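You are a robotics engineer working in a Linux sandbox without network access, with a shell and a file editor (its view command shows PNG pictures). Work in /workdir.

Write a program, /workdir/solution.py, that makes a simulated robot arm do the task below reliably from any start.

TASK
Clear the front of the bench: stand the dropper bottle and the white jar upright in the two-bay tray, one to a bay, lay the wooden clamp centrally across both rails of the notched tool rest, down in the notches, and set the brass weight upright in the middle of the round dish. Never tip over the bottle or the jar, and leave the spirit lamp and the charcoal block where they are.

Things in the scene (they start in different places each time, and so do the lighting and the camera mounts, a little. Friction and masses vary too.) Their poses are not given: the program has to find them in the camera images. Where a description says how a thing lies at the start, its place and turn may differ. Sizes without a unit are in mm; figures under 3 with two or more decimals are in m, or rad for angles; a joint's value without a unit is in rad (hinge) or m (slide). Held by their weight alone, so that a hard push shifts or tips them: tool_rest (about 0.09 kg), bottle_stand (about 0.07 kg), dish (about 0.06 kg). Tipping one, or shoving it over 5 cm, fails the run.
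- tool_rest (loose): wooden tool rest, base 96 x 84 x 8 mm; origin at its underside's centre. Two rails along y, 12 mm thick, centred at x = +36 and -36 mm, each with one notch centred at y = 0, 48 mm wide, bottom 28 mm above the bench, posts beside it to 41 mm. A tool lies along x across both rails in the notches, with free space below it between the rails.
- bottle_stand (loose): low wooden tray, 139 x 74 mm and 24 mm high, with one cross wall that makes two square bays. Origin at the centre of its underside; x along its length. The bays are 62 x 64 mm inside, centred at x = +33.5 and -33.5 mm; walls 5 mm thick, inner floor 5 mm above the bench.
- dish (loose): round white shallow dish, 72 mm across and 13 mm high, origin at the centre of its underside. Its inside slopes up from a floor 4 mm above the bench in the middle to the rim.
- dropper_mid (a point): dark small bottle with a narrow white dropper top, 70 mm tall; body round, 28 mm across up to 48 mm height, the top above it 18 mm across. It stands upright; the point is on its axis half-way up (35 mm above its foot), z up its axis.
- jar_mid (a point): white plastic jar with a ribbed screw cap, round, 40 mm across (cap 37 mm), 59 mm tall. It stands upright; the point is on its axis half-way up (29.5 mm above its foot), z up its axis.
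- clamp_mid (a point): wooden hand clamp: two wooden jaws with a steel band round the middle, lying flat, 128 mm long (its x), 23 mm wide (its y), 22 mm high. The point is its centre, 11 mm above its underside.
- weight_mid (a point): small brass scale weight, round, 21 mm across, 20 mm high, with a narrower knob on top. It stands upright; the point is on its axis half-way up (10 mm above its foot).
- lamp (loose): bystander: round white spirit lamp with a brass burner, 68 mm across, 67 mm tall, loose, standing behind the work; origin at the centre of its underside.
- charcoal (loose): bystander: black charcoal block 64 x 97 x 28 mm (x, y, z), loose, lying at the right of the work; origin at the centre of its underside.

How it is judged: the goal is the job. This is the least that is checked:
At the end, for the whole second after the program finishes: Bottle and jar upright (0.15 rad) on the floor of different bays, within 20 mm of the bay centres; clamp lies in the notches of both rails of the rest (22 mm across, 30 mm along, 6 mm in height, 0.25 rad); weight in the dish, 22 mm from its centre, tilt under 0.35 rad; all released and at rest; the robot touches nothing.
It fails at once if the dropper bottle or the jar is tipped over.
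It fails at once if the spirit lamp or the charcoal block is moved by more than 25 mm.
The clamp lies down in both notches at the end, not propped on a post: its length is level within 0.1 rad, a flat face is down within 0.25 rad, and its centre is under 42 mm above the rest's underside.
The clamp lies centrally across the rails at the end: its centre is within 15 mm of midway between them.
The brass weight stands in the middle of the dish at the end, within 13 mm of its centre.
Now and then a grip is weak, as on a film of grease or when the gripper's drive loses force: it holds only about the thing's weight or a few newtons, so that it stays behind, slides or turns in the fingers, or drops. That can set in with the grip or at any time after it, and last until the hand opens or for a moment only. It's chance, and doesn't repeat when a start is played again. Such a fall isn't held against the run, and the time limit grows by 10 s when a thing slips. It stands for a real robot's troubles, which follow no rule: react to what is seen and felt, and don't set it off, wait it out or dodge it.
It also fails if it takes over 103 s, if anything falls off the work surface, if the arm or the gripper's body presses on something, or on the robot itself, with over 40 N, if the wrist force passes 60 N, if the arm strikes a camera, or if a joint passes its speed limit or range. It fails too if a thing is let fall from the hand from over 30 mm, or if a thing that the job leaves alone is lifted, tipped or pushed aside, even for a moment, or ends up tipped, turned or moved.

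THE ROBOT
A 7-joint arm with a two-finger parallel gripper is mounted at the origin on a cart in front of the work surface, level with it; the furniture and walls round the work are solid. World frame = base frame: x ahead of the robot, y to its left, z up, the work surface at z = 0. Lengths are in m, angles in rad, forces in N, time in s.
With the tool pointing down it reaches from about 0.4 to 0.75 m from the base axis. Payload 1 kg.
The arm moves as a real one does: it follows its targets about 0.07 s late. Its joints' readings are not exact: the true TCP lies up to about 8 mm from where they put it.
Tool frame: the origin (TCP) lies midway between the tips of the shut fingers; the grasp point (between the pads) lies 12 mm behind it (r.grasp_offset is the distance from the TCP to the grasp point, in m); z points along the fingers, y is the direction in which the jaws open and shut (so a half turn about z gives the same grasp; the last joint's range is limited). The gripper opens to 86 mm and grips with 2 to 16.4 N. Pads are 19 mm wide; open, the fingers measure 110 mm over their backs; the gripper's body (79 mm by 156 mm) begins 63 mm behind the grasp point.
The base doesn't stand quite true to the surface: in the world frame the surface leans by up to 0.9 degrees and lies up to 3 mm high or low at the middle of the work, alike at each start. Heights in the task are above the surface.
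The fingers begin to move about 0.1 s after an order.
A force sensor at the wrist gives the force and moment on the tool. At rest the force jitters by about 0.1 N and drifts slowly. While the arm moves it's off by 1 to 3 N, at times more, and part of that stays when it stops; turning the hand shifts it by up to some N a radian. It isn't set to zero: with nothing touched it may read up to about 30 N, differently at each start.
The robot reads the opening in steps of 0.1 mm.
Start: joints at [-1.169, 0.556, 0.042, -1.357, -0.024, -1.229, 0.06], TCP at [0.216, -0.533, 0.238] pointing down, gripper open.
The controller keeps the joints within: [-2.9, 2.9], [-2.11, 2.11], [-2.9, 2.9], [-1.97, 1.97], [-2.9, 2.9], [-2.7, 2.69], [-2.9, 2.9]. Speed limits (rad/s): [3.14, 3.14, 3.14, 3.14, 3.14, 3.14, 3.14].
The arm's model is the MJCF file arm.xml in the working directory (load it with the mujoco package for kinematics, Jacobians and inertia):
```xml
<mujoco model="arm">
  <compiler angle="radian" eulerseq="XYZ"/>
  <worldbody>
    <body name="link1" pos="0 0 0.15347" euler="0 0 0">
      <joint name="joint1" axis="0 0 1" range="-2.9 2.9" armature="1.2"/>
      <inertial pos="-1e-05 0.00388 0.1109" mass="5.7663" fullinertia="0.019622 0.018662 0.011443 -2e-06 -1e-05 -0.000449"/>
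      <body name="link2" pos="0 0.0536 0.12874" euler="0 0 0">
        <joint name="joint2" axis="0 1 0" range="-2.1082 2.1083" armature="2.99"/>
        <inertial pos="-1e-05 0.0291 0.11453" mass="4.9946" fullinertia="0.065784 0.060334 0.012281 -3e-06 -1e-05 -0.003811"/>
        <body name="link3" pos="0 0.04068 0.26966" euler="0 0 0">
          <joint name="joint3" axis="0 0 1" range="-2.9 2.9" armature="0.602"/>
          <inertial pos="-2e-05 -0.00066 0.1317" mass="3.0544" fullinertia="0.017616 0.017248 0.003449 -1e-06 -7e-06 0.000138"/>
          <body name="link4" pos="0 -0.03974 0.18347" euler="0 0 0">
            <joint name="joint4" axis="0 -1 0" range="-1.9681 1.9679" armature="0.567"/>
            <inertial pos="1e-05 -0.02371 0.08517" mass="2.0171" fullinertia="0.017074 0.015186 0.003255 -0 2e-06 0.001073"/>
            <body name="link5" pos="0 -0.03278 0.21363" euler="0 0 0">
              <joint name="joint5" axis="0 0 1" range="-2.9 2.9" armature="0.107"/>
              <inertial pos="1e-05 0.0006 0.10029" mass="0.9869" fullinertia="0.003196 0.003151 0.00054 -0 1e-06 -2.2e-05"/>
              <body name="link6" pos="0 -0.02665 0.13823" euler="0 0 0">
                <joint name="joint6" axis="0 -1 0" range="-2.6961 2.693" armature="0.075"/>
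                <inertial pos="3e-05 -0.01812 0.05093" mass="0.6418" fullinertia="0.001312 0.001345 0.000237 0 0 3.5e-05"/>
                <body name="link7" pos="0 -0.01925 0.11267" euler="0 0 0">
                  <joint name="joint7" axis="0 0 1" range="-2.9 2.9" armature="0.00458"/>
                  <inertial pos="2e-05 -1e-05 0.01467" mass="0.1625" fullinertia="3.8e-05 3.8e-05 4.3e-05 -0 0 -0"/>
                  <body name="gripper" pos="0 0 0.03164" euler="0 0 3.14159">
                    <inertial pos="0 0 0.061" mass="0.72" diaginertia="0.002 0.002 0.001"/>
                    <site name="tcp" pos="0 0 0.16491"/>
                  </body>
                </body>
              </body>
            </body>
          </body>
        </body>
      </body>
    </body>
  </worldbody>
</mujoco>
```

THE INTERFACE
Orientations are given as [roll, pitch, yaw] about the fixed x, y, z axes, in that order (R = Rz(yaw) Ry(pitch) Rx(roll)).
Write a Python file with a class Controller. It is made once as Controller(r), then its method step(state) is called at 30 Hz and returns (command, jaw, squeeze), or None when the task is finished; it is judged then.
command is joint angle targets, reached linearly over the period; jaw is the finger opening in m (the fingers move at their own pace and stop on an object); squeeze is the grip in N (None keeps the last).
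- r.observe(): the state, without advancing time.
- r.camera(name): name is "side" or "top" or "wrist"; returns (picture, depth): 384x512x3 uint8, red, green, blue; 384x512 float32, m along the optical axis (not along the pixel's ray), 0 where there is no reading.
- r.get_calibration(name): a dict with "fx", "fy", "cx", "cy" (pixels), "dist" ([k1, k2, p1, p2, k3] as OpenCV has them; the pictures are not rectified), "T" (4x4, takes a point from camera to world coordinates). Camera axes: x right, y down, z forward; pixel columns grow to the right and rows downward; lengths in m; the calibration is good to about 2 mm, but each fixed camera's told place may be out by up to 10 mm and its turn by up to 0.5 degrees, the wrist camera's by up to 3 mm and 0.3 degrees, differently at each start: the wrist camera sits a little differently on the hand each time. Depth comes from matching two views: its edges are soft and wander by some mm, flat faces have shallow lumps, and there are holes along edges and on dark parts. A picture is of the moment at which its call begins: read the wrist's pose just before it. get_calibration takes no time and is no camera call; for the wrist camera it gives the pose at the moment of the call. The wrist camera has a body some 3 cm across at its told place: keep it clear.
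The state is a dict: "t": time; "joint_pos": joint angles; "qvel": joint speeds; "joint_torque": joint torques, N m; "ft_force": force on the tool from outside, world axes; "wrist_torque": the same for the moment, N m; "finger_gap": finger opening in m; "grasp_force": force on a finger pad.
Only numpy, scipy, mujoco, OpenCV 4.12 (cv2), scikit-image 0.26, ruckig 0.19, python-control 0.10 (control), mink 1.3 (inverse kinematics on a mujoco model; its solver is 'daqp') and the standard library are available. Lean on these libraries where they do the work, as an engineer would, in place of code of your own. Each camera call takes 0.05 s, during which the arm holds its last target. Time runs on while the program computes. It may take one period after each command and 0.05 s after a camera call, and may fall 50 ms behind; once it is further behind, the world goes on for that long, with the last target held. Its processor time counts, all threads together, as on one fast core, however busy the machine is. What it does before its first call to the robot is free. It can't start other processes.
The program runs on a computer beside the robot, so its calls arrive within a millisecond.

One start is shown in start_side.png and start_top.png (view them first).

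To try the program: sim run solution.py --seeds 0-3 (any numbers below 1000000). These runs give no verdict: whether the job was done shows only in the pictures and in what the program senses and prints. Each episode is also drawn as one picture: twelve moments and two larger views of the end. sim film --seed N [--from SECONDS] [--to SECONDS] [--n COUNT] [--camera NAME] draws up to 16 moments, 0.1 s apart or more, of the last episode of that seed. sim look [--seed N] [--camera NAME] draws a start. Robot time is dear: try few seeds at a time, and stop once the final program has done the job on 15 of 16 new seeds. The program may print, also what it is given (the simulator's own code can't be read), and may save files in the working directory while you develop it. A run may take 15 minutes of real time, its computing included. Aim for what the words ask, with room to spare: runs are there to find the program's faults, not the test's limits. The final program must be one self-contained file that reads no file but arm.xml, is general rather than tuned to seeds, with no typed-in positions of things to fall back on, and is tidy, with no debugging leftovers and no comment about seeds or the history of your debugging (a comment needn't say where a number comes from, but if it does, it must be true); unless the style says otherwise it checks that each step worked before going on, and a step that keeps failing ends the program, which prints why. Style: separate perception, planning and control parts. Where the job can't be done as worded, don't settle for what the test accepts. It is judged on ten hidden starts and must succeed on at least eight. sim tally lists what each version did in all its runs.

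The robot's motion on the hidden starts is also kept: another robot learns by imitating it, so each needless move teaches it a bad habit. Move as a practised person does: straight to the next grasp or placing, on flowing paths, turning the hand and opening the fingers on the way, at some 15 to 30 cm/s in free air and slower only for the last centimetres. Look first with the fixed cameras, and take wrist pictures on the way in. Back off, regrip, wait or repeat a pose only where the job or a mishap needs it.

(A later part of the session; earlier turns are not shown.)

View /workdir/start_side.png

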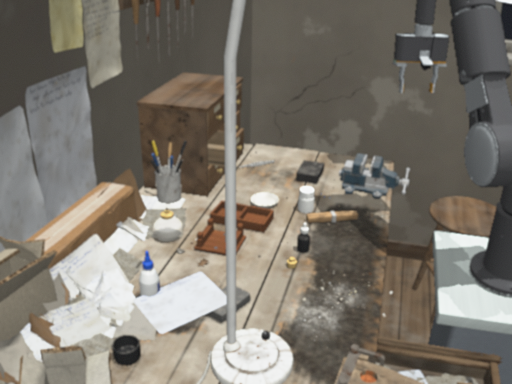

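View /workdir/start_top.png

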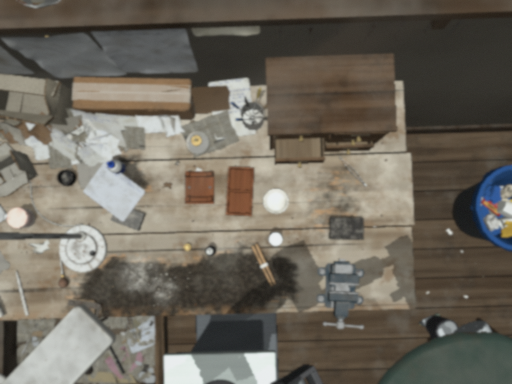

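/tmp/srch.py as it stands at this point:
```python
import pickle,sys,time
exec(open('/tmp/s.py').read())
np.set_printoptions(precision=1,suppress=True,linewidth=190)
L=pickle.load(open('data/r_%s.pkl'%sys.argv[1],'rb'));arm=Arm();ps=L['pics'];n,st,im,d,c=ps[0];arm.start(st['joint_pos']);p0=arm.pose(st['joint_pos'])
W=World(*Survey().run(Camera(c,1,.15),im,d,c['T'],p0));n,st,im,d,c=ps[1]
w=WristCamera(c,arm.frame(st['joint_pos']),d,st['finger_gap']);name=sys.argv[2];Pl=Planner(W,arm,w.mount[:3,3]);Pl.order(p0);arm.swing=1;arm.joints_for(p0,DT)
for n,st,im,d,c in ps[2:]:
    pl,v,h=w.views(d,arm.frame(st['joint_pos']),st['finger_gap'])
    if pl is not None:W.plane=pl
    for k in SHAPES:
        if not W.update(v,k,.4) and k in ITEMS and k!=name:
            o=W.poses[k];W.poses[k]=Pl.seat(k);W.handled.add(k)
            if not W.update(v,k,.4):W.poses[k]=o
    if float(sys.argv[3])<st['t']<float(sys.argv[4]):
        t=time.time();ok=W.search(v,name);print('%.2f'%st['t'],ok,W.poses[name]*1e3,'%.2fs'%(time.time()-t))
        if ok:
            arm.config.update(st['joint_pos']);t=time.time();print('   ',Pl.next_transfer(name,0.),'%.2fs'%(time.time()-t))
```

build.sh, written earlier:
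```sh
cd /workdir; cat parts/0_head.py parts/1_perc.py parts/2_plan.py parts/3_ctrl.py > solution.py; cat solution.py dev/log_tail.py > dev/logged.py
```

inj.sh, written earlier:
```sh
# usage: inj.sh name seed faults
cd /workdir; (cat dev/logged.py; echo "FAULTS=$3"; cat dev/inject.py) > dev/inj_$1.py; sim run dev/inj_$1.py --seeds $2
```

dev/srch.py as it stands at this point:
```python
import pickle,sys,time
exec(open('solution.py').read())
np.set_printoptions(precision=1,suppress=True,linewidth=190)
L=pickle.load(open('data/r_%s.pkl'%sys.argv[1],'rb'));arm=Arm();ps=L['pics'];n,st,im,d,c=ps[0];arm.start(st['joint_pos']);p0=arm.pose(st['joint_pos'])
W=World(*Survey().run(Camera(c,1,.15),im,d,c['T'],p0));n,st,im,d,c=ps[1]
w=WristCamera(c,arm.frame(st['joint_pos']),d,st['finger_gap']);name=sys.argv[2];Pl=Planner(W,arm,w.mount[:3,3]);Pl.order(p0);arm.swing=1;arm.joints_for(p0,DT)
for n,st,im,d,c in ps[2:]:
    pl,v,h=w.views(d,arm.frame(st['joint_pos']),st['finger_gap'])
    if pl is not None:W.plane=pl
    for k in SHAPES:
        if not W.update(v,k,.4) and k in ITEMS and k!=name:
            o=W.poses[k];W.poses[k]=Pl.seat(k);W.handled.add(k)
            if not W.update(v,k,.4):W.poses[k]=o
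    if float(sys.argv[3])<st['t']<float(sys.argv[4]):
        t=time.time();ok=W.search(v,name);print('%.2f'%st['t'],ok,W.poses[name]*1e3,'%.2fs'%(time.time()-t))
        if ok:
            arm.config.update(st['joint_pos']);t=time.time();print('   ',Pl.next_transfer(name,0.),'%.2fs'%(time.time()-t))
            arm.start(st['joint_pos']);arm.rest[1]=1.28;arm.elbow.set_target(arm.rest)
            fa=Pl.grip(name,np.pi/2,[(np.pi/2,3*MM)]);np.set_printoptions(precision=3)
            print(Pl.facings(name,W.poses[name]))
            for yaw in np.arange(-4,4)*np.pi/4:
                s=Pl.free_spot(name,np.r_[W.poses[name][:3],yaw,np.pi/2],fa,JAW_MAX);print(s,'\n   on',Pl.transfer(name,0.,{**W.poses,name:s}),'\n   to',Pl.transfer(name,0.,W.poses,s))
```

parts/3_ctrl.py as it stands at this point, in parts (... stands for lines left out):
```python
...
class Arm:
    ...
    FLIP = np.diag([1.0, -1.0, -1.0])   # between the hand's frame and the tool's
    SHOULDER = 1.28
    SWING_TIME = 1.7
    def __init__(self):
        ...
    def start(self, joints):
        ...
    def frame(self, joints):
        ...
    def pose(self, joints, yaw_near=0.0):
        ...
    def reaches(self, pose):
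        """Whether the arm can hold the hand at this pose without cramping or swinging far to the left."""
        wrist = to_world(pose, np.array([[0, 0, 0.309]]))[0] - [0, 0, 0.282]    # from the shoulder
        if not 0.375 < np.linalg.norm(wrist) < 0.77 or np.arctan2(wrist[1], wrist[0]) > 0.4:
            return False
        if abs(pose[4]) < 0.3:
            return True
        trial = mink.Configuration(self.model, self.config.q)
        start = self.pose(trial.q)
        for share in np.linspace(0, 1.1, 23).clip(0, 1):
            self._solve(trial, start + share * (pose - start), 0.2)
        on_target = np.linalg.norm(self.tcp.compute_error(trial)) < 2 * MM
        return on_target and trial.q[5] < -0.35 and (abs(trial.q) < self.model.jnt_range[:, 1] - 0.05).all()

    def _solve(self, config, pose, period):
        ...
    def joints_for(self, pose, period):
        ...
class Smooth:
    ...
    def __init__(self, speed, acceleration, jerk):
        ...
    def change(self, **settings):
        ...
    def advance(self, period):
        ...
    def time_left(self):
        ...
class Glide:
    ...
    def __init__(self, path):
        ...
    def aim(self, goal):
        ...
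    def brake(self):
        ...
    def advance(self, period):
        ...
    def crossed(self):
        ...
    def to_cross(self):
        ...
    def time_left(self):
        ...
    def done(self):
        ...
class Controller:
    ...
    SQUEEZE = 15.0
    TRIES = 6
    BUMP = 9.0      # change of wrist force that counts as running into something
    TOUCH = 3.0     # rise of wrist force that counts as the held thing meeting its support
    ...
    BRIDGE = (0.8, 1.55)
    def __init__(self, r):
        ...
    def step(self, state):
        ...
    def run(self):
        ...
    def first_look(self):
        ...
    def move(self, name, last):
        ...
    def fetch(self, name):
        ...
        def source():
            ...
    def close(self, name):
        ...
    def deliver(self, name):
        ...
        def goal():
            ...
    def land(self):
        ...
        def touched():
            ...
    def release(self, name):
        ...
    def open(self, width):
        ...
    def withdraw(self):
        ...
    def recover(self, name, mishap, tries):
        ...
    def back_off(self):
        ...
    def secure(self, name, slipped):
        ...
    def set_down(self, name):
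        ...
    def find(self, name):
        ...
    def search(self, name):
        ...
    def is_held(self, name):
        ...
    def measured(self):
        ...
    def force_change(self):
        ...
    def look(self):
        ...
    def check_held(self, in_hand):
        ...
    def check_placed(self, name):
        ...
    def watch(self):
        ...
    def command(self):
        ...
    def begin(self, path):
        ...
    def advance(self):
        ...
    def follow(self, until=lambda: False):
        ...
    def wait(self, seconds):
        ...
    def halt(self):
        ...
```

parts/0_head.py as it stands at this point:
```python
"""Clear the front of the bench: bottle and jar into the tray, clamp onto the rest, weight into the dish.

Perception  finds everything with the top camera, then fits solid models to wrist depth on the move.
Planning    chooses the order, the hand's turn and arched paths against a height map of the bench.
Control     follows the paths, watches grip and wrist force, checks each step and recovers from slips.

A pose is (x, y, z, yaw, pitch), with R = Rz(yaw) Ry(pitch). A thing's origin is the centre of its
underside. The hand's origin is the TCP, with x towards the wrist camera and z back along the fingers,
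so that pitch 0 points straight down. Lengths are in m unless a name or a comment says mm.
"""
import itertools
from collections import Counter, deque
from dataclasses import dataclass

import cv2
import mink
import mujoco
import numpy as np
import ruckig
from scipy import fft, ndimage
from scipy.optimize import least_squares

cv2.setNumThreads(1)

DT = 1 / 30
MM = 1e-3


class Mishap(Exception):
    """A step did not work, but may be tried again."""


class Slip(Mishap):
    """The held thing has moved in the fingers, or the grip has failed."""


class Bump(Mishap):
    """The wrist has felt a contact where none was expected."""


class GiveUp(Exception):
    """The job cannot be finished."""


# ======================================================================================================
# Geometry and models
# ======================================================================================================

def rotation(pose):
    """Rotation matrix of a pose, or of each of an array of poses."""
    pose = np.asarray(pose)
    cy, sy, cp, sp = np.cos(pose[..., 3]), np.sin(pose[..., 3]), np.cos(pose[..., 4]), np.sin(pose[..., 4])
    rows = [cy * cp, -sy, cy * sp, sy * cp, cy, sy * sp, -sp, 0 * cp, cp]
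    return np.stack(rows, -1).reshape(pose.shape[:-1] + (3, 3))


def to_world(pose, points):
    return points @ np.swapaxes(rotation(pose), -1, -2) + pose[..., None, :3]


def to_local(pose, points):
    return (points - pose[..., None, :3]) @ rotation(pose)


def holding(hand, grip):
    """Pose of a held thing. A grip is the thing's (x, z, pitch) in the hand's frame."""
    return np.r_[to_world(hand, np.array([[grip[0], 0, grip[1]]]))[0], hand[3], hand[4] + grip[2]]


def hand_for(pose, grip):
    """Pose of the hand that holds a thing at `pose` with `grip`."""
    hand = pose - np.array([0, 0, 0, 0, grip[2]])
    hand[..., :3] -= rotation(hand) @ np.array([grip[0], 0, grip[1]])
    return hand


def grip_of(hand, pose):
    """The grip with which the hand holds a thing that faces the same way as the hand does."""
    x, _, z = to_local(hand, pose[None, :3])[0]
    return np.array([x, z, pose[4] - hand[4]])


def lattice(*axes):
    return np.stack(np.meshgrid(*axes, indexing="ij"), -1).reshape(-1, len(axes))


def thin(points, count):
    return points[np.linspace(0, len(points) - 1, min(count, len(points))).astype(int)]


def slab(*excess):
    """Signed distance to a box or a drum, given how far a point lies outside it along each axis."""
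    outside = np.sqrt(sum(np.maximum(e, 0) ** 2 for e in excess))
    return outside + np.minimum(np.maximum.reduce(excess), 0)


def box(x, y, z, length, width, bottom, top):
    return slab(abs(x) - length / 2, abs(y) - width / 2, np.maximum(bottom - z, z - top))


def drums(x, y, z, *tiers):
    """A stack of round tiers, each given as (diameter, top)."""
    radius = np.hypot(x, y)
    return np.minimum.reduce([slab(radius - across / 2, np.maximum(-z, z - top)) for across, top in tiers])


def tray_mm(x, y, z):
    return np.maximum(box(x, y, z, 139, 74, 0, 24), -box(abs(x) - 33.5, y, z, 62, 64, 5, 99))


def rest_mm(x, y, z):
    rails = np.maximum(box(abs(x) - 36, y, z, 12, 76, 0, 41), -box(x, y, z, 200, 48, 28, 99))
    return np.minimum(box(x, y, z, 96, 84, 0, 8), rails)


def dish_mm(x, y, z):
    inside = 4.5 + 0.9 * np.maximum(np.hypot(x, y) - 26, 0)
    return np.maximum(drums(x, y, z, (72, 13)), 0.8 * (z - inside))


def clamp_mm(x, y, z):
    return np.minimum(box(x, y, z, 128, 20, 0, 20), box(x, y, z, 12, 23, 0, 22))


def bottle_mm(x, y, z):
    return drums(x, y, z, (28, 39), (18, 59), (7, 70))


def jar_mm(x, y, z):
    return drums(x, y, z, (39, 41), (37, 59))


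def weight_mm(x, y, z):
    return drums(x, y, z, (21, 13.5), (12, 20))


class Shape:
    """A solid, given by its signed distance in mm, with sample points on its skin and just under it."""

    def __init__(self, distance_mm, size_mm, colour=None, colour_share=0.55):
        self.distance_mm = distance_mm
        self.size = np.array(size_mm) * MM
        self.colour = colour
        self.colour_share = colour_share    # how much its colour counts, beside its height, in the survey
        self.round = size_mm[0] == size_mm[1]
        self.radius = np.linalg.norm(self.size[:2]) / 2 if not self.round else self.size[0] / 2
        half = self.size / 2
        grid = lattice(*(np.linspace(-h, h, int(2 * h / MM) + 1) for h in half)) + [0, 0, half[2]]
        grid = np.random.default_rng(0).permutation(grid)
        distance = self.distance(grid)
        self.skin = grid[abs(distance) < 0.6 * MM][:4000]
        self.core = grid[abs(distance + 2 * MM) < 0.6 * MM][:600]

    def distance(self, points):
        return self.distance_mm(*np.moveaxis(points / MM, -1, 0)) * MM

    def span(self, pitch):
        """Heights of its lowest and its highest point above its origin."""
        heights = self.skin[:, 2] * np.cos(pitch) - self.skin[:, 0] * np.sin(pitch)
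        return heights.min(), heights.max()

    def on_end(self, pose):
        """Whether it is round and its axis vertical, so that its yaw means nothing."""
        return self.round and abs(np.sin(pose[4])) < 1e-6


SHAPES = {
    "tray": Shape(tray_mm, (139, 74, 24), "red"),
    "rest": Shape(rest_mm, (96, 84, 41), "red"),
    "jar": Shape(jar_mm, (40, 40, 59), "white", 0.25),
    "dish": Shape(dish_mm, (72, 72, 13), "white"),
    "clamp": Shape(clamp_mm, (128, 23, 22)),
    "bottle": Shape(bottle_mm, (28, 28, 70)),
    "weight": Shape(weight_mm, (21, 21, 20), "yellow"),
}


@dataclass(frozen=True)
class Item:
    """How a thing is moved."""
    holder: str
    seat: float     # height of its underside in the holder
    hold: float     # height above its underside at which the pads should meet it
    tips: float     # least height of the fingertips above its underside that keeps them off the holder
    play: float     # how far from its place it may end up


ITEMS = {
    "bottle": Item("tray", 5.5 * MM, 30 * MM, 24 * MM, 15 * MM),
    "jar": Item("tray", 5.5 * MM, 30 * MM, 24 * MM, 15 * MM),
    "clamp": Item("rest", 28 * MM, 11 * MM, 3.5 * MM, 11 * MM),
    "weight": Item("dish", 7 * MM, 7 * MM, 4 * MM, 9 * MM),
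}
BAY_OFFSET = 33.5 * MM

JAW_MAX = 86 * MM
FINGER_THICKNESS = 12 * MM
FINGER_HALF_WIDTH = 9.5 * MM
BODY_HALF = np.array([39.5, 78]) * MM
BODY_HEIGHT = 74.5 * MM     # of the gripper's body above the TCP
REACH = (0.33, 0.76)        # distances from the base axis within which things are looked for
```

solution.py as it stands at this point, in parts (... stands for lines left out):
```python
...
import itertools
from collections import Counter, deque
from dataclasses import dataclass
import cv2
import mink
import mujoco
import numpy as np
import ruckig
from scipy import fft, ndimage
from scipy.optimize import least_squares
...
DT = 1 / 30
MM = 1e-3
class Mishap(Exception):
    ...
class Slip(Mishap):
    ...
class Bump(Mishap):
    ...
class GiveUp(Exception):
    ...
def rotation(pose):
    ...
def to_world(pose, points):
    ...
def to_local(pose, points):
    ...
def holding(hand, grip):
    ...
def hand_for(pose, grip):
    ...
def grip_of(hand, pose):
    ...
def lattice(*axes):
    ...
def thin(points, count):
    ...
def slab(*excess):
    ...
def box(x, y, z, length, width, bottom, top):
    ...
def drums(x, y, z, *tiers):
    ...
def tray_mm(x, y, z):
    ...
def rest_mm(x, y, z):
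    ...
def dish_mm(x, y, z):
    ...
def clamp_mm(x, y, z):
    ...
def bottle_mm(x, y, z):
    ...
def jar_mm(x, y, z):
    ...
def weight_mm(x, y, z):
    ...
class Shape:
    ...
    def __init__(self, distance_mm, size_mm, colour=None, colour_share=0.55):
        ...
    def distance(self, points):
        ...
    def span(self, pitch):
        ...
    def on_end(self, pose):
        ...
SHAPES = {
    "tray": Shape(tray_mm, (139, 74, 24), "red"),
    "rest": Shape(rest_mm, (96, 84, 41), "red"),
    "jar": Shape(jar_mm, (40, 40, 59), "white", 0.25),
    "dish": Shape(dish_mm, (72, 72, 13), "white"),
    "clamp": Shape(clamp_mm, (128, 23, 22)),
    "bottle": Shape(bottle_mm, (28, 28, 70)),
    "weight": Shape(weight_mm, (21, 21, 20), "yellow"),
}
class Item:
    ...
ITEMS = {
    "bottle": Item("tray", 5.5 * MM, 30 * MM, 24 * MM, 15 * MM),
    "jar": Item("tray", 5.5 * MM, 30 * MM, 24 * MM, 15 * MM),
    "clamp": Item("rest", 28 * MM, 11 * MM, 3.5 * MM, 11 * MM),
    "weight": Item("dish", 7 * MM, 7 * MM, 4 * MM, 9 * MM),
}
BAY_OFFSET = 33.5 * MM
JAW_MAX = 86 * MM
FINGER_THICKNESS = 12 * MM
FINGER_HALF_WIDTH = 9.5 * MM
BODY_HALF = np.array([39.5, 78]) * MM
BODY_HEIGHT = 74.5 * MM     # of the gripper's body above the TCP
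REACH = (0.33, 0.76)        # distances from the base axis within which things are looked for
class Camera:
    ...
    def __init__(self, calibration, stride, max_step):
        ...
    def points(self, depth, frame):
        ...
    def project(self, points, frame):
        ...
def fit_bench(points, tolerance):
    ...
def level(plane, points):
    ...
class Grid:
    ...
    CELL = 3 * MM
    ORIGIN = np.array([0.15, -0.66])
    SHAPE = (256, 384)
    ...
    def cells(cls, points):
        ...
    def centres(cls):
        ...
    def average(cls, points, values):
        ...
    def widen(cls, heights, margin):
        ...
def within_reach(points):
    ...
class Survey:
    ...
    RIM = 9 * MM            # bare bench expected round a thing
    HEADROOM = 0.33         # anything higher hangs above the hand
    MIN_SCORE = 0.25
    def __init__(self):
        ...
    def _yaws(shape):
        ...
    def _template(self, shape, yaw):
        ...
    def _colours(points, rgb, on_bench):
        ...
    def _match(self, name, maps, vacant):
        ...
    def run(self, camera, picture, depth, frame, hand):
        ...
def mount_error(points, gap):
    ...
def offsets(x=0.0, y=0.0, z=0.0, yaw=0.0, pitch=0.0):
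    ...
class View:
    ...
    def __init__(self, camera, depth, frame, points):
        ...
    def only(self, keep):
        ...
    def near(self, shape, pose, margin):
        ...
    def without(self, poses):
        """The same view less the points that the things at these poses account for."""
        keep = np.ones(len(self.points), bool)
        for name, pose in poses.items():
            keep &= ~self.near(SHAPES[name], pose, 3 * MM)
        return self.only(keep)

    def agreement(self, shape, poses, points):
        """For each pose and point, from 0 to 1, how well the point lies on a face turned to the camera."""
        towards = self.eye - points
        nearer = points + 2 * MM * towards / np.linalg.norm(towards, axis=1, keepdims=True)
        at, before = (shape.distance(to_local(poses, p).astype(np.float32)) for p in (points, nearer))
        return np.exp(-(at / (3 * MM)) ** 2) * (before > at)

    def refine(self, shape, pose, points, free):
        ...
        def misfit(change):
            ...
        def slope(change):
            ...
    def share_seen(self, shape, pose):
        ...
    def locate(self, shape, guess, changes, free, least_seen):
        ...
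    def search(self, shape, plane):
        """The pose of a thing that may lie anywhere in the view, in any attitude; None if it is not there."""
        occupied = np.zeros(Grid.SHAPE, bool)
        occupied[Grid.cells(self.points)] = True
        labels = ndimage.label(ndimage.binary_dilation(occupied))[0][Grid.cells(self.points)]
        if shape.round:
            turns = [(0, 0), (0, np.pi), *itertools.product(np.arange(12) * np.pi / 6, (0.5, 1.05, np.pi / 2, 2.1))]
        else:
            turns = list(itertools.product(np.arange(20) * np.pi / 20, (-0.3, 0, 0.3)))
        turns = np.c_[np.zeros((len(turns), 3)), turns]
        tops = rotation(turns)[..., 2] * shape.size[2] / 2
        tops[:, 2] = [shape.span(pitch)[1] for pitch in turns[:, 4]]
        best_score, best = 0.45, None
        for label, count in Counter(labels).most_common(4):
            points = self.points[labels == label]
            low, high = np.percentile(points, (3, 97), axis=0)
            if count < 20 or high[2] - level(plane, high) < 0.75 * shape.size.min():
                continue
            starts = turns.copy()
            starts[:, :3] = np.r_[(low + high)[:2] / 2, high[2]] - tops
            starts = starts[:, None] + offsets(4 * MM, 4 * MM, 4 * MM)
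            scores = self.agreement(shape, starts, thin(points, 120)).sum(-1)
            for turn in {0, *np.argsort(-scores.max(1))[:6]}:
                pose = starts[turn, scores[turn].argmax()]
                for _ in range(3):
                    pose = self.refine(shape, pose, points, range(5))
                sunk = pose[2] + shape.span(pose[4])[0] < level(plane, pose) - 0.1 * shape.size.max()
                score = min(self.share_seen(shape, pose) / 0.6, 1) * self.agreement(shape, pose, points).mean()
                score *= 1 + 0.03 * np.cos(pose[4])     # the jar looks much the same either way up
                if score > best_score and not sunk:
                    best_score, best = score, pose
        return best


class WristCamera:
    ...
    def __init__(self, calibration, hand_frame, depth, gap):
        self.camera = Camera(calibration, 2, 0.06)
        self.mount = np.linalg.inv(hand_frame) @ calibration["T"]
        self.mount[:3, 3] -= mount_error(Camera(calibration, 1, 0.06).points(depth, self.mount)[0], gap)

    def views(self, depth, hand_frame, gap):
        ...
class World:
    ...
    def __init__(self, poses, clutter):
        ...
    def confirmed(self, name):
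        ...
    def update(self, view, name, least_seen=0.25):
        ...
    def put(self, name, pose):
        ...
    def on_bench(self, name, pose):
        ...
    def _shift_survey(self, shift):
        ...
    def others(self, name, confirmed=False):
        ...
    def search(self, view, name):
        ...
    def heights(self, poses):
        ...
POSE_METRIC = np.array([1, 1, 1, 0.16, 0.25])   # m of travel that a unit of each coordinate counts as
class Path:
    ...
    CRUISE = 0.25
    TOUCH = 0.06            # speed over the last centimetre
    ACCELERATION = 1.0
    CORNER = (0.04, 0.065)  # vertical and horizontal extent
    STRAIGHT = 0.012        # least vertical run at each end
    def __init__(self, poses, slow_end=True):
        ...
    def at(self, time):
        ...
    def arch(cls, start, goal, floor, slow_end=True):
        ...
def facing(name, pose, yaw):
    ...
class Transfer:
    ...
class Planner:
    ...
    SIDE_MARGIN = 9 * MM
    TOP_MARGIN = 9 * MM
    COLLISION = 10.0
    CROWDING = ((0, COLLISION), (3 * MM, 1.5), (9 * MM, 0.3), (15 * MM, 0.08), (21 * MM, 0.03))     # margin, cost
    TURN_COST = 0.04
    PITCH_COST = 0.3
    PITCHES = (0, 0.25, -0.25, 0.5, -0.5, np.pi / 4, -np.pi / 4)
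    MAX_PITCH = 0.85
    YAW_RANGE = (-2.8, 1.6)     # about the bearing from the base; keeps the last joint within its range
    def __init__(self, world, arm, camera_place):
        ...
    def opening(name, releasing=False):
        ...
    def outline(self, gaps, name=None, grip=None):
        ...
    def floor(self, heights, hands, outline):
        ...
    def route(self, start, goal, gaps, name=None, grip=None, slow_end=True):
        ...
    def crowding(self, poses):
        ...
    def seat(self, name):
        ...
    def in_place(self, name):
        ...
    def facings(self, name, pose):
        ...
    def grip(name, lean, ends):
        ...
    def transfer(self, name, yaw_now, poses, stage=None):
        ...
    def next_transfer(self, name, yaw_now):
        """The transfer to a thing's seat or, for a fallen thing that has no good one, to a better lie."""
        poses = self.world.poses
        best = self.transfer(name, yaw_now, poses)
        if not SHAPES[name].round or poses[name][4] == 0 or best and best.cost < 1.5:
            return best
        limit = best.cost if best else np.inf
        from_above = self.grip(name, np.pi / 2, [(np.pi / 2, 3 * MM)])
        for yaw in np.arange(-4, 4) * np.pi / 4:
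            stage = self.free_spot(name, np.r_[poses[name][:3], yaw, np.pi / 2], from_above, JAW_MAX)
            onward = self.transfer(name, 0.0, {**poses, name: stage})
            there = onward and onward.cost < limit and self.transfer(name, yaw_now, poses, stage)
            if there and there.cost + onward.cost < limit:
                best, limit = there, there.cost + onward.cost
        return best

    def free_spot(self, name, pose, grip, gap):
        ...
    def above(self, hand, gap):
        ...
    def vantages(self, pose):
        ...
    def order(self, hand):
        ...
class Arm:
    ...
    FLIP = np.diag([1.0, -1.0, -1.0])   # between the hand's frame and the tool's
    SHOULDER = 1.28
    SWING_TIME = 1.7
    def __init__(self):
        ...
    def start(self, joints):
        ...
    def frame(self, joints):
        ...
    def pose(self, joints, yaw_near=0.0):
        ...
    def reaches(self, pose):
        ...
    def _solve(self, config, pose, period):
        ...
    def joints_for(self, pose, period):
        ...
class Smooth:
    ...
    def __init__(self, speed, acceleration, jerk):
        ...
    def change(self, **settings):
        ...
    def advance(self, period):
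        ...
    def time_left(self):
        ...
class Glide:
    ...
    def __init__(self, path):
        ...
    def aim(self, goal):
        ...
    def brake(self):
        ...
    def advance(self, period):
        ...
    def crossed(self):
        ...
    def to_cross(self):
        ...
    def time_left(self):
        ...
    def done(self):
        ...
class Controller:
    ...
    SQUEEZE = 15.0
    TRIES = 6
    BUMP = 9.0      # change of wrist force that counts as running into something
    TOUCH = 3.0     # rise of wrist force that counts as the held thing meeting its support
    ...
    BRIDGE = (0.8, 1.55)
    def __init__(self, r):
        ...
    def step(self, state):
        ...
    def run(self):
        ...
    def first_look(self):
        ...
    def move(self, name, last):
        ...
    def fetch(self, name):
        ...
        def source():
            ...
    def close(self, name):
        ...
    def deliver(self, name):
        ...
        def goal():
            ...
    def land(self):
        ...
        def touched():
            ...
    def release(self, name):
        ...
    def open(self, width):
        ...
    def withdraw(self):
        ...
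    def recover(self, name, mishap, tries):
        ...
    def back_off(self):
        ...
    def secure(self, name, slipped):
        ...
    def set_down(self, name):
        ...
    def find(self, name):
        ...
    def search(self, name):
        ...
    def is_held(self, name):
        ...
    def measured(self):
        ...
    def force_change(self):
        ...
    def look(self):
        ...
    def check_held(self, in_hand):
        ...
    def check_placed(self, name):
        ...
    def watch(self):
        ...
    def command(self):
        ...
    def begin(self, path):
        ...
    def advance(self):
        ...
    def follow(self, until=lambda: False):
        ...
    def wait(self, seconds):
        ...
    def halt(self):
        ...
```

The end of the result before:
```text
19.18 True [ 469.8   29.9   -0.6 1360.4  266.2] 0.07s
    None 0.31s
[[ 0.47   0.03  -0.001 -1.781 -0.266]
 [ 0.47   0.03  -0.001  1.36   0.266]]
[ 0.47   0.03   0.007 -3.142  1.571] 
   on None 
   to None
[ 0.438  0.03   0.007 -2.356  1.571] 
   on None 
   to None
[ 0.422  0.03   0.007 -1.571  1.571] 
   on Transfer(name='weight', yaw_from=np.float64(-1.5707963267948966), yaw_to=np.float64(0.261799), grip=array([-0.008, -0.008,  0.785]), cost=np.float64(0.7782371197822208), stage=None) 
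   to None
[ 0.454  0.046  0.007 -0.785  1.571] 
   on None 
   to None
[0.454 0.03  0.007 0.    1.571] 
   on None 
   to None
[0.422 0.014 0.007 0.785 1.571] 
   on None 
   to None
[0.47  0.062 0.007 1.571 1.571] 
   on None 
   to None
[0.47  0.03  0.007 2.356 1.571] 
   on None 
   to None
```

```bash
cd /workdir; for st in 2 1; do sed -e 's/^\( *\)if score > best_score and not sunk:/\1print(count,(pose*1e3).round(),sunk,round(score,3),round(self.share_seen(shape, pose),2),(np.minimum(abs(shape.distance(to_local(pose,points)))*1e3,2)).mean().round(2))\n&/' -e "s/Camera(calibration, 2, 0.06)/Camera(calibration, $st, 0.06)/" solution.py > /tmp/s.py; sed "s#open('solution.py')#open('/tmp/s.py')#" dev/srch.py | head -17 > /tmp/srch.py; python /tmp/srch.py 15240366 weight 19 19.5;  python /tmp/srch.py 15240439 weight 15.6 15.7; done 2>&1 | grep -v None
```

```text
124 [ 470.   32.   -1. -173.   72.] False 0.782 0.97 0.85
124 [ 468.   39.    3. 4975.  876.] False 0.771 0.98 0.82
124 [ 464.   29.   13.  536. 2192.] False 0.777 0.97 0.72
124 [ 467.   39.    3. 5105.  864.] False 0.779 0.96 0.79
124 [468.  29.   0. 866. 547.] False 0.777 0.95 0.88
124 [ 466.   40.    6. 5190. 1370.] False 0.771 0.94 0.87
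124 [ 470.   30.   -1. 1360.  266.] False 0.818 0.97 0.84
19.18 True [ 469.8   29.9   -0.6 1360.4  266.2] 0.08s
137 [568. -93.  -0. 817. 105.] False 0.653 0.94 0.87
137 [ 577.  -91.    9. 3352. 1612.] False 0.865 0.99 0.35
137 [ 572.  -87.    7. 4362. 1245.] False 0.771 0.86 0.83
137 [ 568.  -85.    9. 4950. 1555.] False 0.757 0.89 0.85
137 [ 566.  -85.    9. 5146. 1587.] False 0.774 0.92 0.81
137 [ 566.  -99.    8.  967. 1421.] False 0.749 0.91 0.83
137 [ 577.  -91.    9. 3352. 1612.] False 0.865 0.99 0.35
15.67 True [ 576.9  -91.3    8.9 3352.4 1570.8] 0.06s
499 [  471.    33.    -1. -1717.   160.] False 0.784 0.99 0.85
499 [ 467.   39.    3. 5108.  920.] False 0.773 0.97 0.83
499 [ 464.   30.   13.  466. 2236.] False 0.786 0.97 0.77
499 [467.  29.   0. 746. 570.] False 0.784 0.93 0.88
499 [ 467.   39.    3. 5115.  928.] False 0.777 0.97 0.83
499 [ 467.   40.    4. 5143. 1077.] False 0.783 0.97 0.83
499 [ 470.   32.   -1. 1352.  -45.] False 0.788 0.98 0.85
19.18 True [ 470.3   31.9   -1.1 1352.2    0. ] 0.11s
540 [568. -93.  -0. -12.  99.] False 0.749 0.95 0.85
540 [ 577.  -91.    9. 3341. 1604.] False 0.876 0.99 0.38
540 [564. -93.   5.  -5. 969.] False 0.802 0.86 0.85
540 [565. -95.   5. 522. 970.] False 0.799 0.83 0.83
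540 [ 565.  -87.    9. 5384. 1570.] False 0.803 0.94 0.81
540 [ 568.  -99.   13. 1294. 2121.] False 0.814 0.94 0.75
540 [ 577.  -91.    9. 3340. 1604.] False 0.876 0.99 0.38
15.67 True [ 576.9  -91.4    8.9 3340.8 1570.8] 0.09s
```

```bash
cd /workdir; python - <<'E'
exec(open('dev/ed.py').read())
sub(P,'def agreement(self, shape, poses, points):','def agreement(self, shape, poses, points, tolerance=3 * MM):')
sub(P,'(at / (3 * MM))','(at / tolerance)')
sub(P,'''            for turn in {0, *np.argsort(-scores.max(1))[:6]}:
                pose = starts[turn, scores[turn].argmax()]
                for _ in range(3):''','''            for turn in {0, *np.argsort(-scores.max(1))[:30]}:
                pose = starts[turn, scores[turn].argmax()]
                for _ in range(2):''')
sub(P,'''                score = min(self.share_seen(shape, pose) / 0.6, 1) * self.agreement(shape, pose, points).mean()
''','''                score = self.agreement(shape, pose, points, 1.5 * MM).mean()
                score *= min(self.share_seen(shape, pose) / 0.6, 1)
''')
sub(P,'best_score, best = 0.45, None','best_score, best = 0.4, None')
sub(L,'from_above = self.grip(name, np.pi / 2, [(np.pi / 2, 3 * MM)])','aslant = self.grip(name, np.pi / 4, [(np.pi / 2, 3 * MM)])')
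sub(L,'from_above, JAW_MAX','aslant, JAW_MAX')
E
sh dev/build.sh; python dev/srch.py 15240366 weight 19 19.3; head -17 dev/srch.py > /tmp/srch.py;python /tmp/srch.py 15240439 weight 15.6 15.7;python /tmp/srch.py 14987720 weight 15.5 19.5;python /tmp/srch.py 14987720 clamp 4.4 5.5
```

```text
19.18 True [ 477.2   32.9   11.7 3181.1 2114.1] 0.16s
    Transfer(name='weight', yaw_from=np.float64(0.03954851904193868), yaw_to=np.float64(1.5707963267948966), grip=array([ 0. ,  0. , -2.1]), cost=np.float64(0.28508734244471445), stage=array([ 0.4,  0. ,  0. , -1.6,  1.6])) 0.33s
[[ 0.477  0.033  0.012  0.04  -2.114]]
[ 0.477  0.033  0.007 -3.142  1.571] 
   on None 
   to Transfer(name='weight', yaw_from=np.float64(0.03954851904193868), yaw_to=np.float64(0.0), grip=array([ 0.008,  0.007, -1.821]), cost=np.float64(0.6062017444897375), stage=array([ 0.477,  0.033,  0.007, -3.142,  1.571]))
[ 0.445  0.001  0.007 -2.356  1.571] 
   on None 
   to Transfer(name='weight', yaw_from=np.float64(0.03954851904193868), yaw_to=np.float64(0.7853981633974483), grip=array([ 0.008,  0.007, -1.821]), cost=np.float64(0.6492581961039144), stage=array([ 0.445,  0.001,  0.007, -2.356,  1.571]))
[ 0.429  0.033  0.007 -1.571  1.571] 
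   on Transfer(name='weight', yaw_from=np.float64(-1.5707963267948966), yaw_to=np.float64(0.261799), grip=array([-0.008, -0.008,  0.785]), cost=np.float64(0.7782371197822208), stage=None) 
   to Transfer(name='weight', yaw_from=np.float64(0.03954851904193868), yaw_to=np.float64(1.5707963267948966), grip=array([ 0.009,  0.008, -2.071]), cost=np.float64(0.28508734244471445), stage=array([ 0.429,  0.033,  0.007, -1.571,  1.571]))
[ 0.445  0.049  0.007 -0.785  1.571] 
   on None 
   to None
[0.461 0.033 0.007 0.    1.571] 
   on None 
   to None
[0.429 0.017 0.007 0.785 1.571] 
   on None 
   to Transfer(name='weight', yaw_from=np.float64(0.03954851904193868), yaw_to=np.float64(-2.356194490192345), grip=array([ 0.008,  0.007, -1.821]), cost=np.float64(0.4236891835121377), stage=array([0.429, 0.017, 0.007, 0.785, 1.571]))
[0.477 0.065 0.007 1.571 1.571] 
   on None 
   to Transfer(name='weight', yaw_from=np.float64(0.03954851904193868), yaw_to=np.float64(-1.5707963267948966), grip=array([ 0.008,  0.007, -1.821]), cost=np.float64(0.7282512239680696), stage=array([0.477, 0.065, 0.007, 1.571, 1.571]))
[0.461 0.033 0.007 2.356 1.571] 
   on None 
   to Transfer(name='weight', yaw_from=np.float64(0.03954851904193868), yaw_to=np.float64(-0.7853981633974483), grip=array([ 0.008,  0.007, -1.821]), cost=np.float64(0.6524220776272696), stage=array([0.461, 0.033, 0.007, 2.356, 1.571]))
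15.67 True [ 576.9  -91.3    8.9 3349.8 1570.8] 0.17s
    None 0.42s
15.62 True [ 582.6  -34.1   11.8 2643.7 2097.5] 0.18s
    None 0.35s
15.81 True [ 579.8  -34.8   12.6 2835.6 2190.3] 0.18s
    None 0.35s
16.69 True [ 579.1  -34.7   12.4 2829.  2191.1] 0.16s
    None 0.34s
17.92 False [ 579.1  -34.7   12.4 2829.  2191.1] 0.00s
19.03 False [ 579.1  -34.7   12.4 2829.  2191.1] 0.00s
4.50 False [ 388.1 -185.    -3.9  -38.9    0. ] 0.10s
4.68 False [ 388.1 -185.    -3.9  -38.9    0. ] 0.00s
5.40 True [ 481.9 -202.7   10.7 3064.3  288.7] 0.23s
    Transfer(name='clamp', yaw_from=np.float64(-0.07725318969781103), yaw_to=np.float64(-0.08521248136144326), grip=array([ 0., -0.,  0.]), cost=np.float64(0.09033236764933593), stage=None) 0.01s
```

```bash
cd /workdir; cat > /tmp/r.py <<'E'
exec(open('solution.py').read())
np.set_printoptions(precision=2,suppress=True,linewidth=190)
a=Arm();a.start([.6,1.28,-1.4,-1.6,1.3,-1.4,-.8]);print(a.pose(a.config.q))
for xy in([.45,.03],[.45,-.15],[.6,-.05]):
  for yaw in np.arange(-3,3)*np.pi/4:
    o=[]
    for p in(.785,-.785):
        P=np.array([*xy,.012,yaw,p]);t=mink.Configuration(a.model,a.config.q);s=a.pose(t.q)
        for sh in np.linspace(0,1.1,23).clip(0,1):a._solve(t,s+sh*(P-s),.2)
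        w=to_world(P,np.array([[0,0,.309]]))[0]-[0,0,.282]
        o+=[a.reaches(P),t.q,'%.0f d%.2f b%.2f'%(1e3*np.linalg.norm(a.tcp.compute_error(t)),np.linalg.norm(w),np.arctan2(w[1],w[0]))]
    print(xy,'%.2f'%yaw,*o)
E
python /tmp/r.py
```

```text
[ 0.46 -0.    0.11 -0.15 -0.01]
[0.45, 0.03] -2.36 False [ 0.27  1.3  -0.97 -1.95  1.86 -1.61  0.42] 264 d0.32 b-0.40 True [ 0.59  1.28 -0.55 -1.23  0.13 -1.41  2.5 ] 0 d0.63 b0.30
[0.45, 0.03] -1.57 True [ 0.07  1.28 -0.84 -1.59  1.42 -1.63  0.23] 0 d0.49 b-0.40 False [ 0.97  1.28 -0.73 -1.64  0.06 -0.8   2.05] 0 d0.52 b0.50
[0.45, 0.03] -0.79 True [ 0.1   1.28 -0.62 -1.2   0.88 -1.68  0.1 ] 0 d0.62 b-0.20 False [ 1.2   1.46 -1.07 -1.95  1.53 -0.28  0.14] 10 d0.35 b0.56
[0.45, 0.03] 0.00 True [ 0.26  1.28 -0.43 -1.06  0.38 -1.68 -0.18] 0 d0.67 b0.04 False [ 0.98  1.72 -1.58 -1.95  2.28 -1.3  -1.18] 234 d0.24 b0.13
[0.45, 0.03] 0.79 True [ 0.59  1.28 -0.55 -1.23  0.13 -1.41 -0.64] 0 d0.63 b0.30 False [ 0.19  1.13 -0.81 -1.95  1.8  -1.41 -2.75] 247 d0.32 b-0.40
[0.45, 0.03] 1.57 False [ 0.97  1.28 -0.73 -1.64  0.06 -0.8  -1.09] 0 d0.52 b0.50 False [ 0.02  1.2  -0.72 -1.6   1.33 -1.53 -2.88] 1 d0.49 b-0.40
[0.45, -0.15] -2.36 True [-0.28  1.28 -0.9  -1.77  1.69 -1.6   0.36] 0 d0.43 b-0.80 True [ 0.34  1.28 -0.61 -1.34  0.04 -1.19  2.29] 0 d0.61 b0.01
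[0.45, -0.15] -1.57 True [-0.33  1.28 -0.71 -1.3   1.14 -1.66  0.24] 0 d0.58 b-0.69 True [ 0.67  1.28 -0.77 -1.83 -0.04 -0.41  1.9 ] 0 d0.46 b0.15
[0.45, -0.15] -0.79 True [-0.27  1.28 -0.41 -1.01  0.55 -1.73  0.07] 0 d0.68 b-0.47 False [ 0.81  1.55 -1.19 -1.95  2.06 -0.57 -0.68] 150 d0.30 b0.02
[0.45, -0.15] 0.00 True [-0.04  1.28 -0.36 -1.02  0.14 -1.64 -0.34] 0 d0.69 b-0.22 False [ 0.16  1.45 -1.32 -1.95  2.26 -1.6  -2.1 ] 238 d0.28 b-0.57
[0.45, -0.15] 0.79 True [ 0.34  1.28 -0.61 -1.34  0.04 -1.19 -0.85] 0 d0.61 b0.01 True [-0.28  1.28 -0.9  -1.77  1.69 -1.6  -2.78] 0 d0.43 b-0.80
[0.45, -0.15] 1.57 True [ 0.67  1.28 -0.77 -1.83 -0.04 -0.41 -1.24] 0 d0.46 b0.15 False [-0.35  1.25 -0.65 -1.31  1.1  -1.62 -2.88] 0 d0.58 b-0.69
[0.6, -0.05] -2.36 True [ 0.03  1.28 -0.89 -1.58  1.87 -1.43  0.76] 0 d0.49 b-0.43 True [ 0.01  1.28  0.41 -0.85 -0.76 -1.81  2.76] 1 d0.76 b0.14
[0.6, -0.05] -1.57 True [-0.2   1.28 -0.53 -1.03  1.17 -1.57  0.66] 0 d0.66 b-0.42 True [ 0.58  1.28 -0.57 -1.31 -0.25 -0.9   2.07] 0 d0.63 b0.27
[0.6, -0.05] -0.79 False [-0.53  1.29  0.93 -0.77 -0.35 -1.84  0.85] 76 d0.78 b-0.26 False [ 0.75  1.29 -0.8  -1.74  0.61 -0.    0.73] 2 d0.46 b0.23
[0.6, -0.05] 0.00 False [-0.49  1.42  1.65 -0.86 -1.3  -2.26  0.47] 235 d0.82 b-0.06 False [ 0.4   1.28 -0.99 -1.92  2.41 -1.03 -1.96] 0 d0.39 b-0.13
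[0.6, -0.05] 0.79 True [ 0.01  1.28  0.43 -0.85 -0.76 -1.81 -0.38] 0 d0.76 b0.14 True [ 0.03  1.28 -0.89 -1.58  1.87 -1.43 -2.38] 0 d0.49 b-0.43
[0.6, -0.05] 1.57 True [ 0.58  1.28 -0.57 -1.31 -0.25 -0.9  -1.07] 0 d0.63 b0.27 True [-0.2   1.28 -0.53 -1.03  1.17 -1.57 -2.49] 0 d0.66 b-0.42
```

```bash
cd /workdir; sed -i 's/np.linalg.norm(wrist) < 0.77/np.linalg.norm(wrist) < 0.75/' parts/3_ctrl.py; sed -i 's/30 \* MM, 24 \* MM/30 * MM, 23 * MM/' parts/0_head.py; sh dev/build.sh; (sh dev/inj.sh d1 10 "dict(weight=(.45,.2,.002))" > /tmp/o1 &
sh dev/inj.sh d2 6 "dict(bottle=(.6,.2,.002))" > /tmp/o2 &
sh dev/inj.sh d3 0 "dict(jar=(.65,.25,.002),weight=(.45,.2,.002))" > /tmp/o3 & wait); cat /tmp/o1 /tmp/o2 /tmp/o3
```

```text
seed 10: ran (30.19 s, 0.71 s of it while the program computed)
  peaks (forces smoothed over 0.04 s; joint_speed as a share of its limit): {'wrist_N': 6.31, 'joint_speed': 0.57}
  printed:
    16.1 s: the weight has slipped
      17.9 found weight 458.5 54.8 13.7 4466.5 2243.4
      23.0 set down weight -4.4 6.3 1571.9
    23.1 s: the weight could not be stood up in one move
      23.2 found weight 411.2 118.4 6.3 47.8 1570.8
      28.8 placed weight -0.5 4.2 0.1 267.2 0.0
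    Done: all four things were seen in their places.
    log 15396878 survey spread 3.2 minF 0.0
seed 10 drawn, picture: /workdir/pics/film_44_10.png
1 run
seed 6: ran (32.5 s, 1.72 s of it while the program computed)
  peaks (forces smoothed over 0.04 s; joint_speed as a share of its limit): {'wrist_N': 6.24, 'joint_speed': 0.63}
  printed:
    8.7 s: the bottle has slipped
      11.7 found bottle 478.9 -169.5 13.1 5890.2 1570.8
      15.0 set down bottle -29.8 10.1 1570.6
    15.2 s: the bottle could not be stood up in one move
      15.3 found bottle 463.8 -89.5 12.8 4.7 1570.8
    Done: all four things were seen in their places.
    log 15397097 survey spread 7.9 minF 0.0
seed 6 drawn, picture: /workdir/pics/film_43_6.png
1 run
seed 0: ran (27.31 s, 0.81 s of it while the program computed)
  peaks (forces smoothed over 0.04 s; joint_speed as a share of its limit): {'wrist_N': 3.47, 'joint_speed': 0.5}
  printed:
    4.0 s: the jar has slipped
      5.7 found jar 478.7 -133.1 -2.2 3950.1 0.0
    20.9 s: the weight has slipped
      22.4 found weight 492.1 -18.1 -2.3 1804.6 0.0
    Done: all four things were seen in their places.
    log 15396900 survey spread 3.9 minF 0.0
seed 0 drawn, picture: /workdir/pics/film_42_0.png
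1 run
```

```bash
cd /workdir; sim film --seed 6 --from 8.2 --to 21.5 --n 16 --camera side
```

View /workdir/pics/film_43_6.png

View /workdir/pics/film_44_10.png

```text
picture: /workdir/pics/part_0_6.png
```

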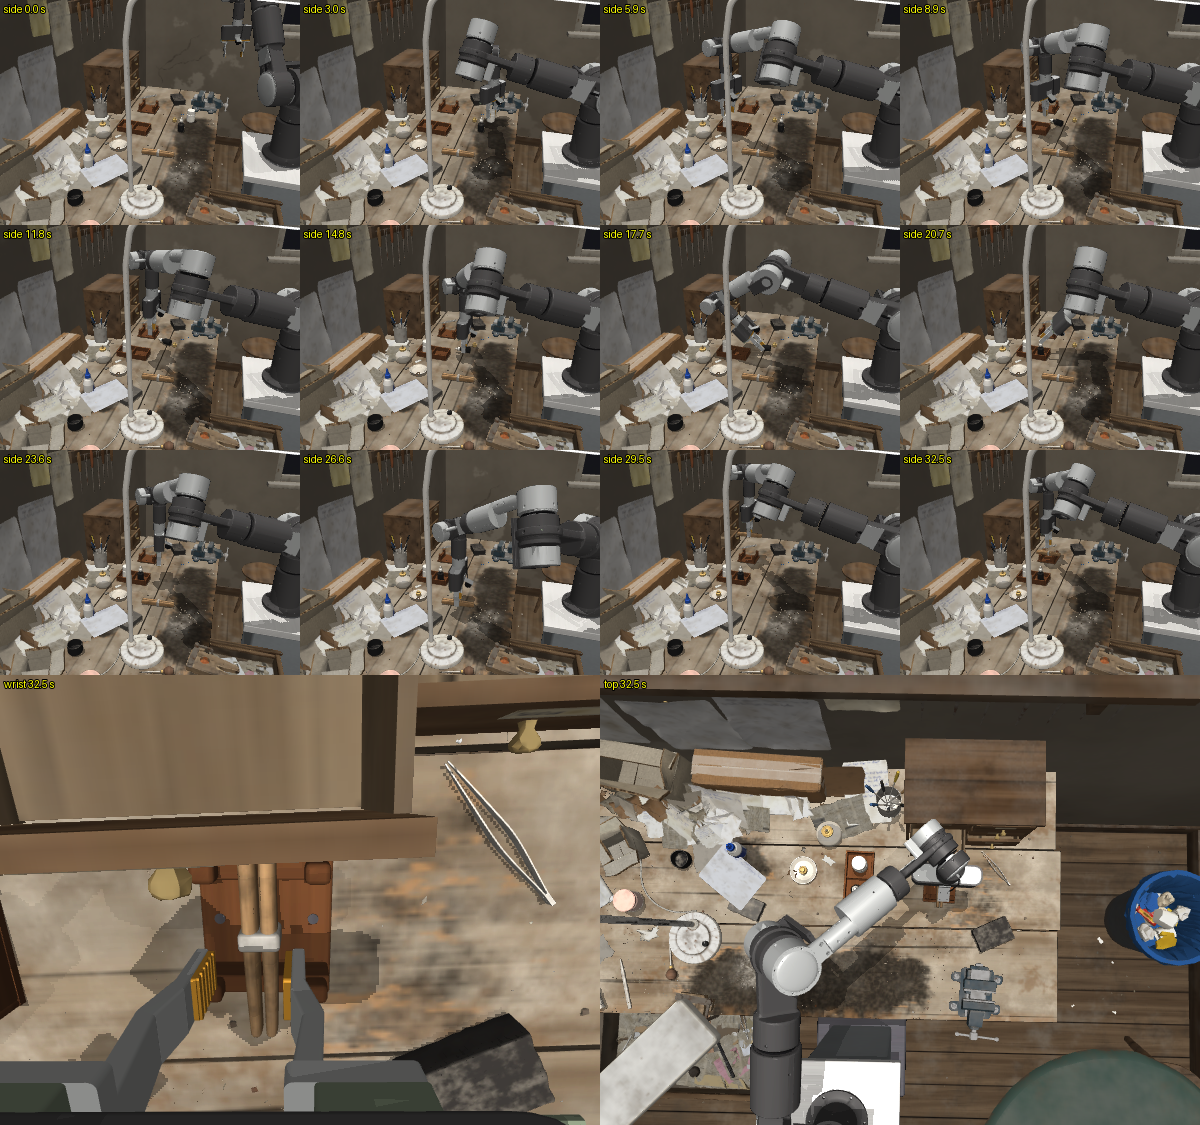

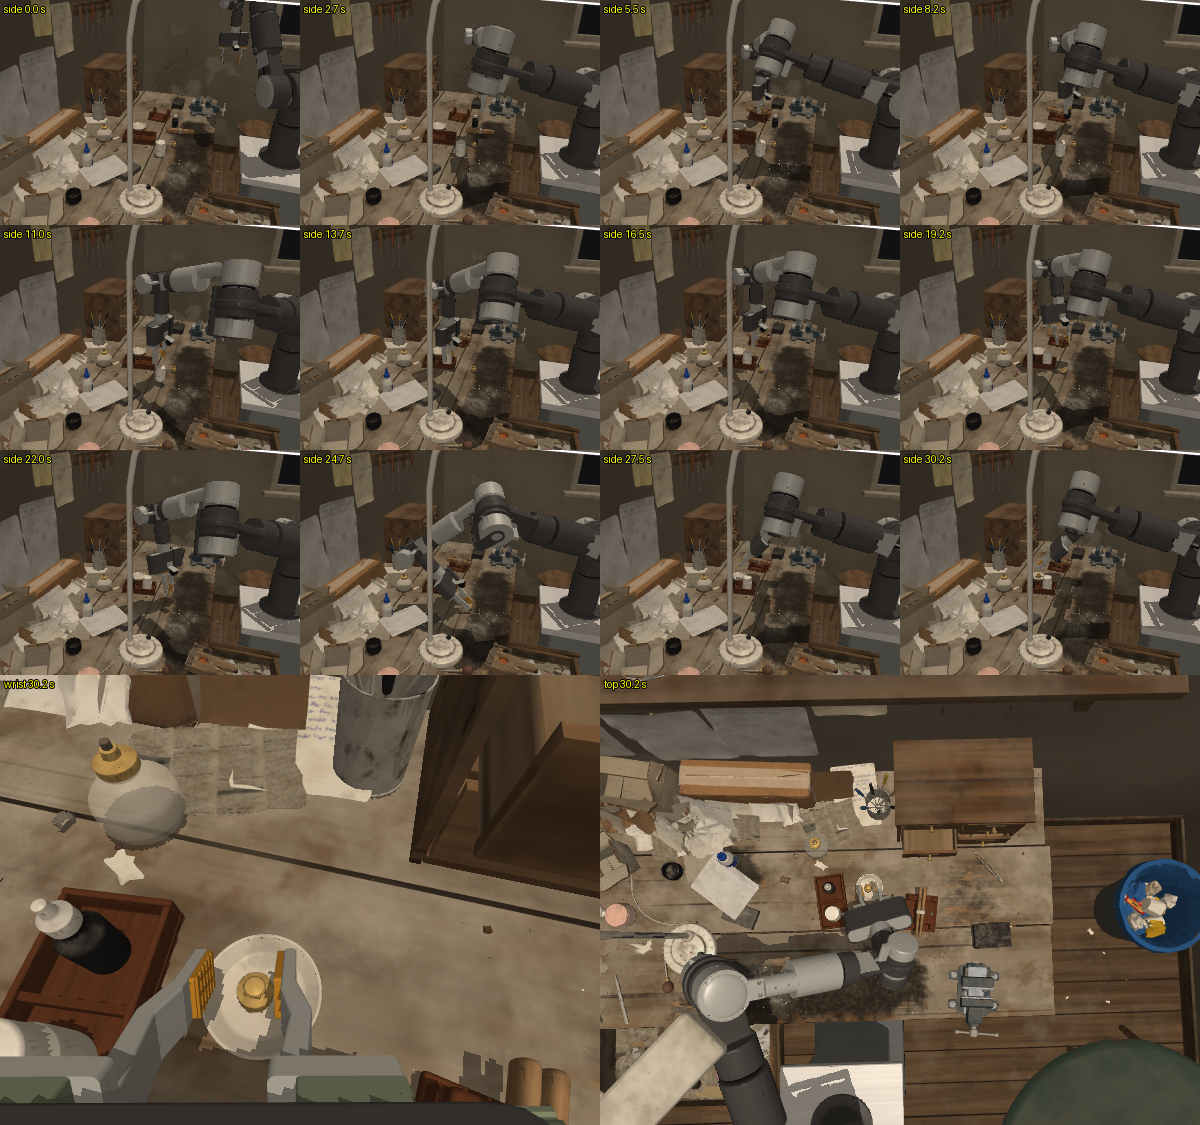

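```bash
cd /workdir; cat > dev/clear.py <<'E'
import pickle,sys,glob
exec(open('solution.py').read())
from scipy.spatial import cKDTree
sv=Survey()
SP=[(3,(0,0,z),.06) for z in(0,.06,.12)]+[(4,(0,y,0),.056) for y in(-.025,.03,.085)]+[(4,(0,-.033,z),.04) for z in(.06,.1,.14,.18,.22)]+[(5,(0,0,z),.036) for z in(.04,.08,.12)]+[(6,(0,y,0),.04) for y in (-.015,.025,.065)]
for f in (sys.argv[1:] or sorted(glob.glob('data/r_*.pkl'))):
    L=pickle.load(open(f,'rb'));arm=Arm();ps=L['pics'];n,st,im,d,c=ps[0];p0=arm.pose(st['joint_pos'])
    W=World(*sv.run(Camera(c,1,.15),im,d,c['T'],p0));n,st,im,d,c=ps[1];w=WristCamera(c,arm.frame(st['joint_pos']),d,st['finger_gap']);Q=[]
    cl=Grid.widen(W.clutter,.03)
    for n,st,im,d,c in ps[1:]:
        F=arm.frame(st['joint_pos']);pl,v,h=w.views(d,F,st['finger_gap']);p=v.points[(v.points[:,2]>.02)&(cl[Grid.cells(v.points)]>.02)]
        l=(p-F[:3,3])@F[:3,:3];Q.append(p[~((abs(l[:,0])<.07)&(abs(l[:,1])<.09)&(l[:,2]>-.03)&(l[:,0]<.03))&~((abs(l[:,1])<.02)&(abs(l[:,0])<.07)&(abs(l[:,2]-.01)<.02))])
    Q=np.vstack(Q);u,k=np.unique((Q/.003).round().astype(int),axis=0,return_counts=True);Q=u[k>=5]*.003
    r=dict(cam=(9,0),body=(9,0),lamp=(9,0),pole=(9,0));V=[]
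    for l in L['log']:
        F=arm.frame(l[0]['joint_pos']);p=(Q-F[:3,3])@F[:3,:3];p=p[abs(p).max(1)<.25];t=l[0]['t']
        if len(p):
            r['cam']=min(r['cam'],(np.linalg.norm(p-w.mount[:3,3],axis=1).min()-.015,t));r['body']=min(r['body'],(box(*p.T,.079,.156,.0745,.17).min(),t))
        for b,oo,rr in SP:
            q=arm.data.xpos[b]+arm.data.xmat[b].reshape(3,3)@oo;e=q-[.255,.215,0]
            r['lamp']=min(r['lamp'],(box((e[1]-e[0])*.7071,(e[0]+e[1])*.7071,e[2],.27,.085,.58,.62)-rr,t));r['pole']=min(r['pole'],(np.hypot(q[0]-.495,q[1]-.375)-rr-.01,t))
    print(f,' '.join('%s %.0f@%.1f'%(k,v[0]*1e3,v[1]) for k,v in r.items()))
E
python dev/clear.py
```

```text
data/r_14437074.pkl cam 17@10.2 body 24@2.7 lamp 52@11.1 pole 95@8.6
data/r_14437081.pkl cam 51@9.6 body 31@9.6 lamp 55@2.4 pole 95@4.5
data/r_14677117.pkl cam -14@10.0 body 22@17.6 lamp 54@14.4 pole 95@15.8
data/r_14677121.pkl cam -14@1.5 body 13@1.7 lamp 53@6.0 pole 95@12.2
data/r_14677142.pkl cam 51@8.6 body 12@2.8 lamp 52@6.1 pole 95@12.0
data/r_14677219.pkl cam -14@10.1 body 23@2.6 lamp 53@10.8 pole 95@17.2
data/r_14789082.pkl cam 126@11.0 body 53@3.1 lamp 53@3.7 pole 94@14.7
data/r_14789201.pkl cam -14@1.6 body 14@1.2 lamp 53@3.9 pole 95@13.0
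data/r_14789269.pkl cam -14@19.4 body 8@19.6 lamp 53@3.5 pole 95@9.3
data/r_14789363.pkl cam 32@17.2 body 39@17.1 lamp 54@2.2 pole 95@7.3
data/r_14824352.pkl cam 103@3.0 body 30@3.0 lamp 53@9.1 pole 95@11.7
data/r_14824813.pkl cam 115@5.5 body 16@3.3 lamp 53@8.4 pole 95@13.6
data/r_14829460.pkl cam 55@17.2 body 29@17.3 lamp 53@6.5 pole 94@3.5
data/r_14833911.pkl cam -15@8.9 body 36@8.8 lamp 53@10.2 pole 95@4.9
data/r_14927094.pkl cam 127@18.3 body 51@3.1 lamp 53@6.7 pole 94@12.9
data/r_14987720.pkl cam -14@11.5 body 5@12.2 lamp 52@6.2 pole 94@26.7
data/r_15240325.pkl cam 31@24.9 body 39@25.0 lamp 54@2.2 pole 95@9.6
data/r_15240366.pkl cam 120@9.9 body 67@9.9 lamp 52@6.5 pole 94@3.5
data/r_15240439.pkl cam 80@5.6 body 43@3.0 lamp 53@3.4 pole 95@10.7
data/r_15396878.pkl cam 86@5.5 body 66@9.9 lamp 52@6.5 pole 94@3.5
data/r_15396900.pkl cam -14@13.7 body 23@2.9 lamp 53@14.6 pole 95@24.6
data/r_15397097.pkl cam -14@30.6 body 8@30.6 lamp 53@28.9 pole 95@8.9
```

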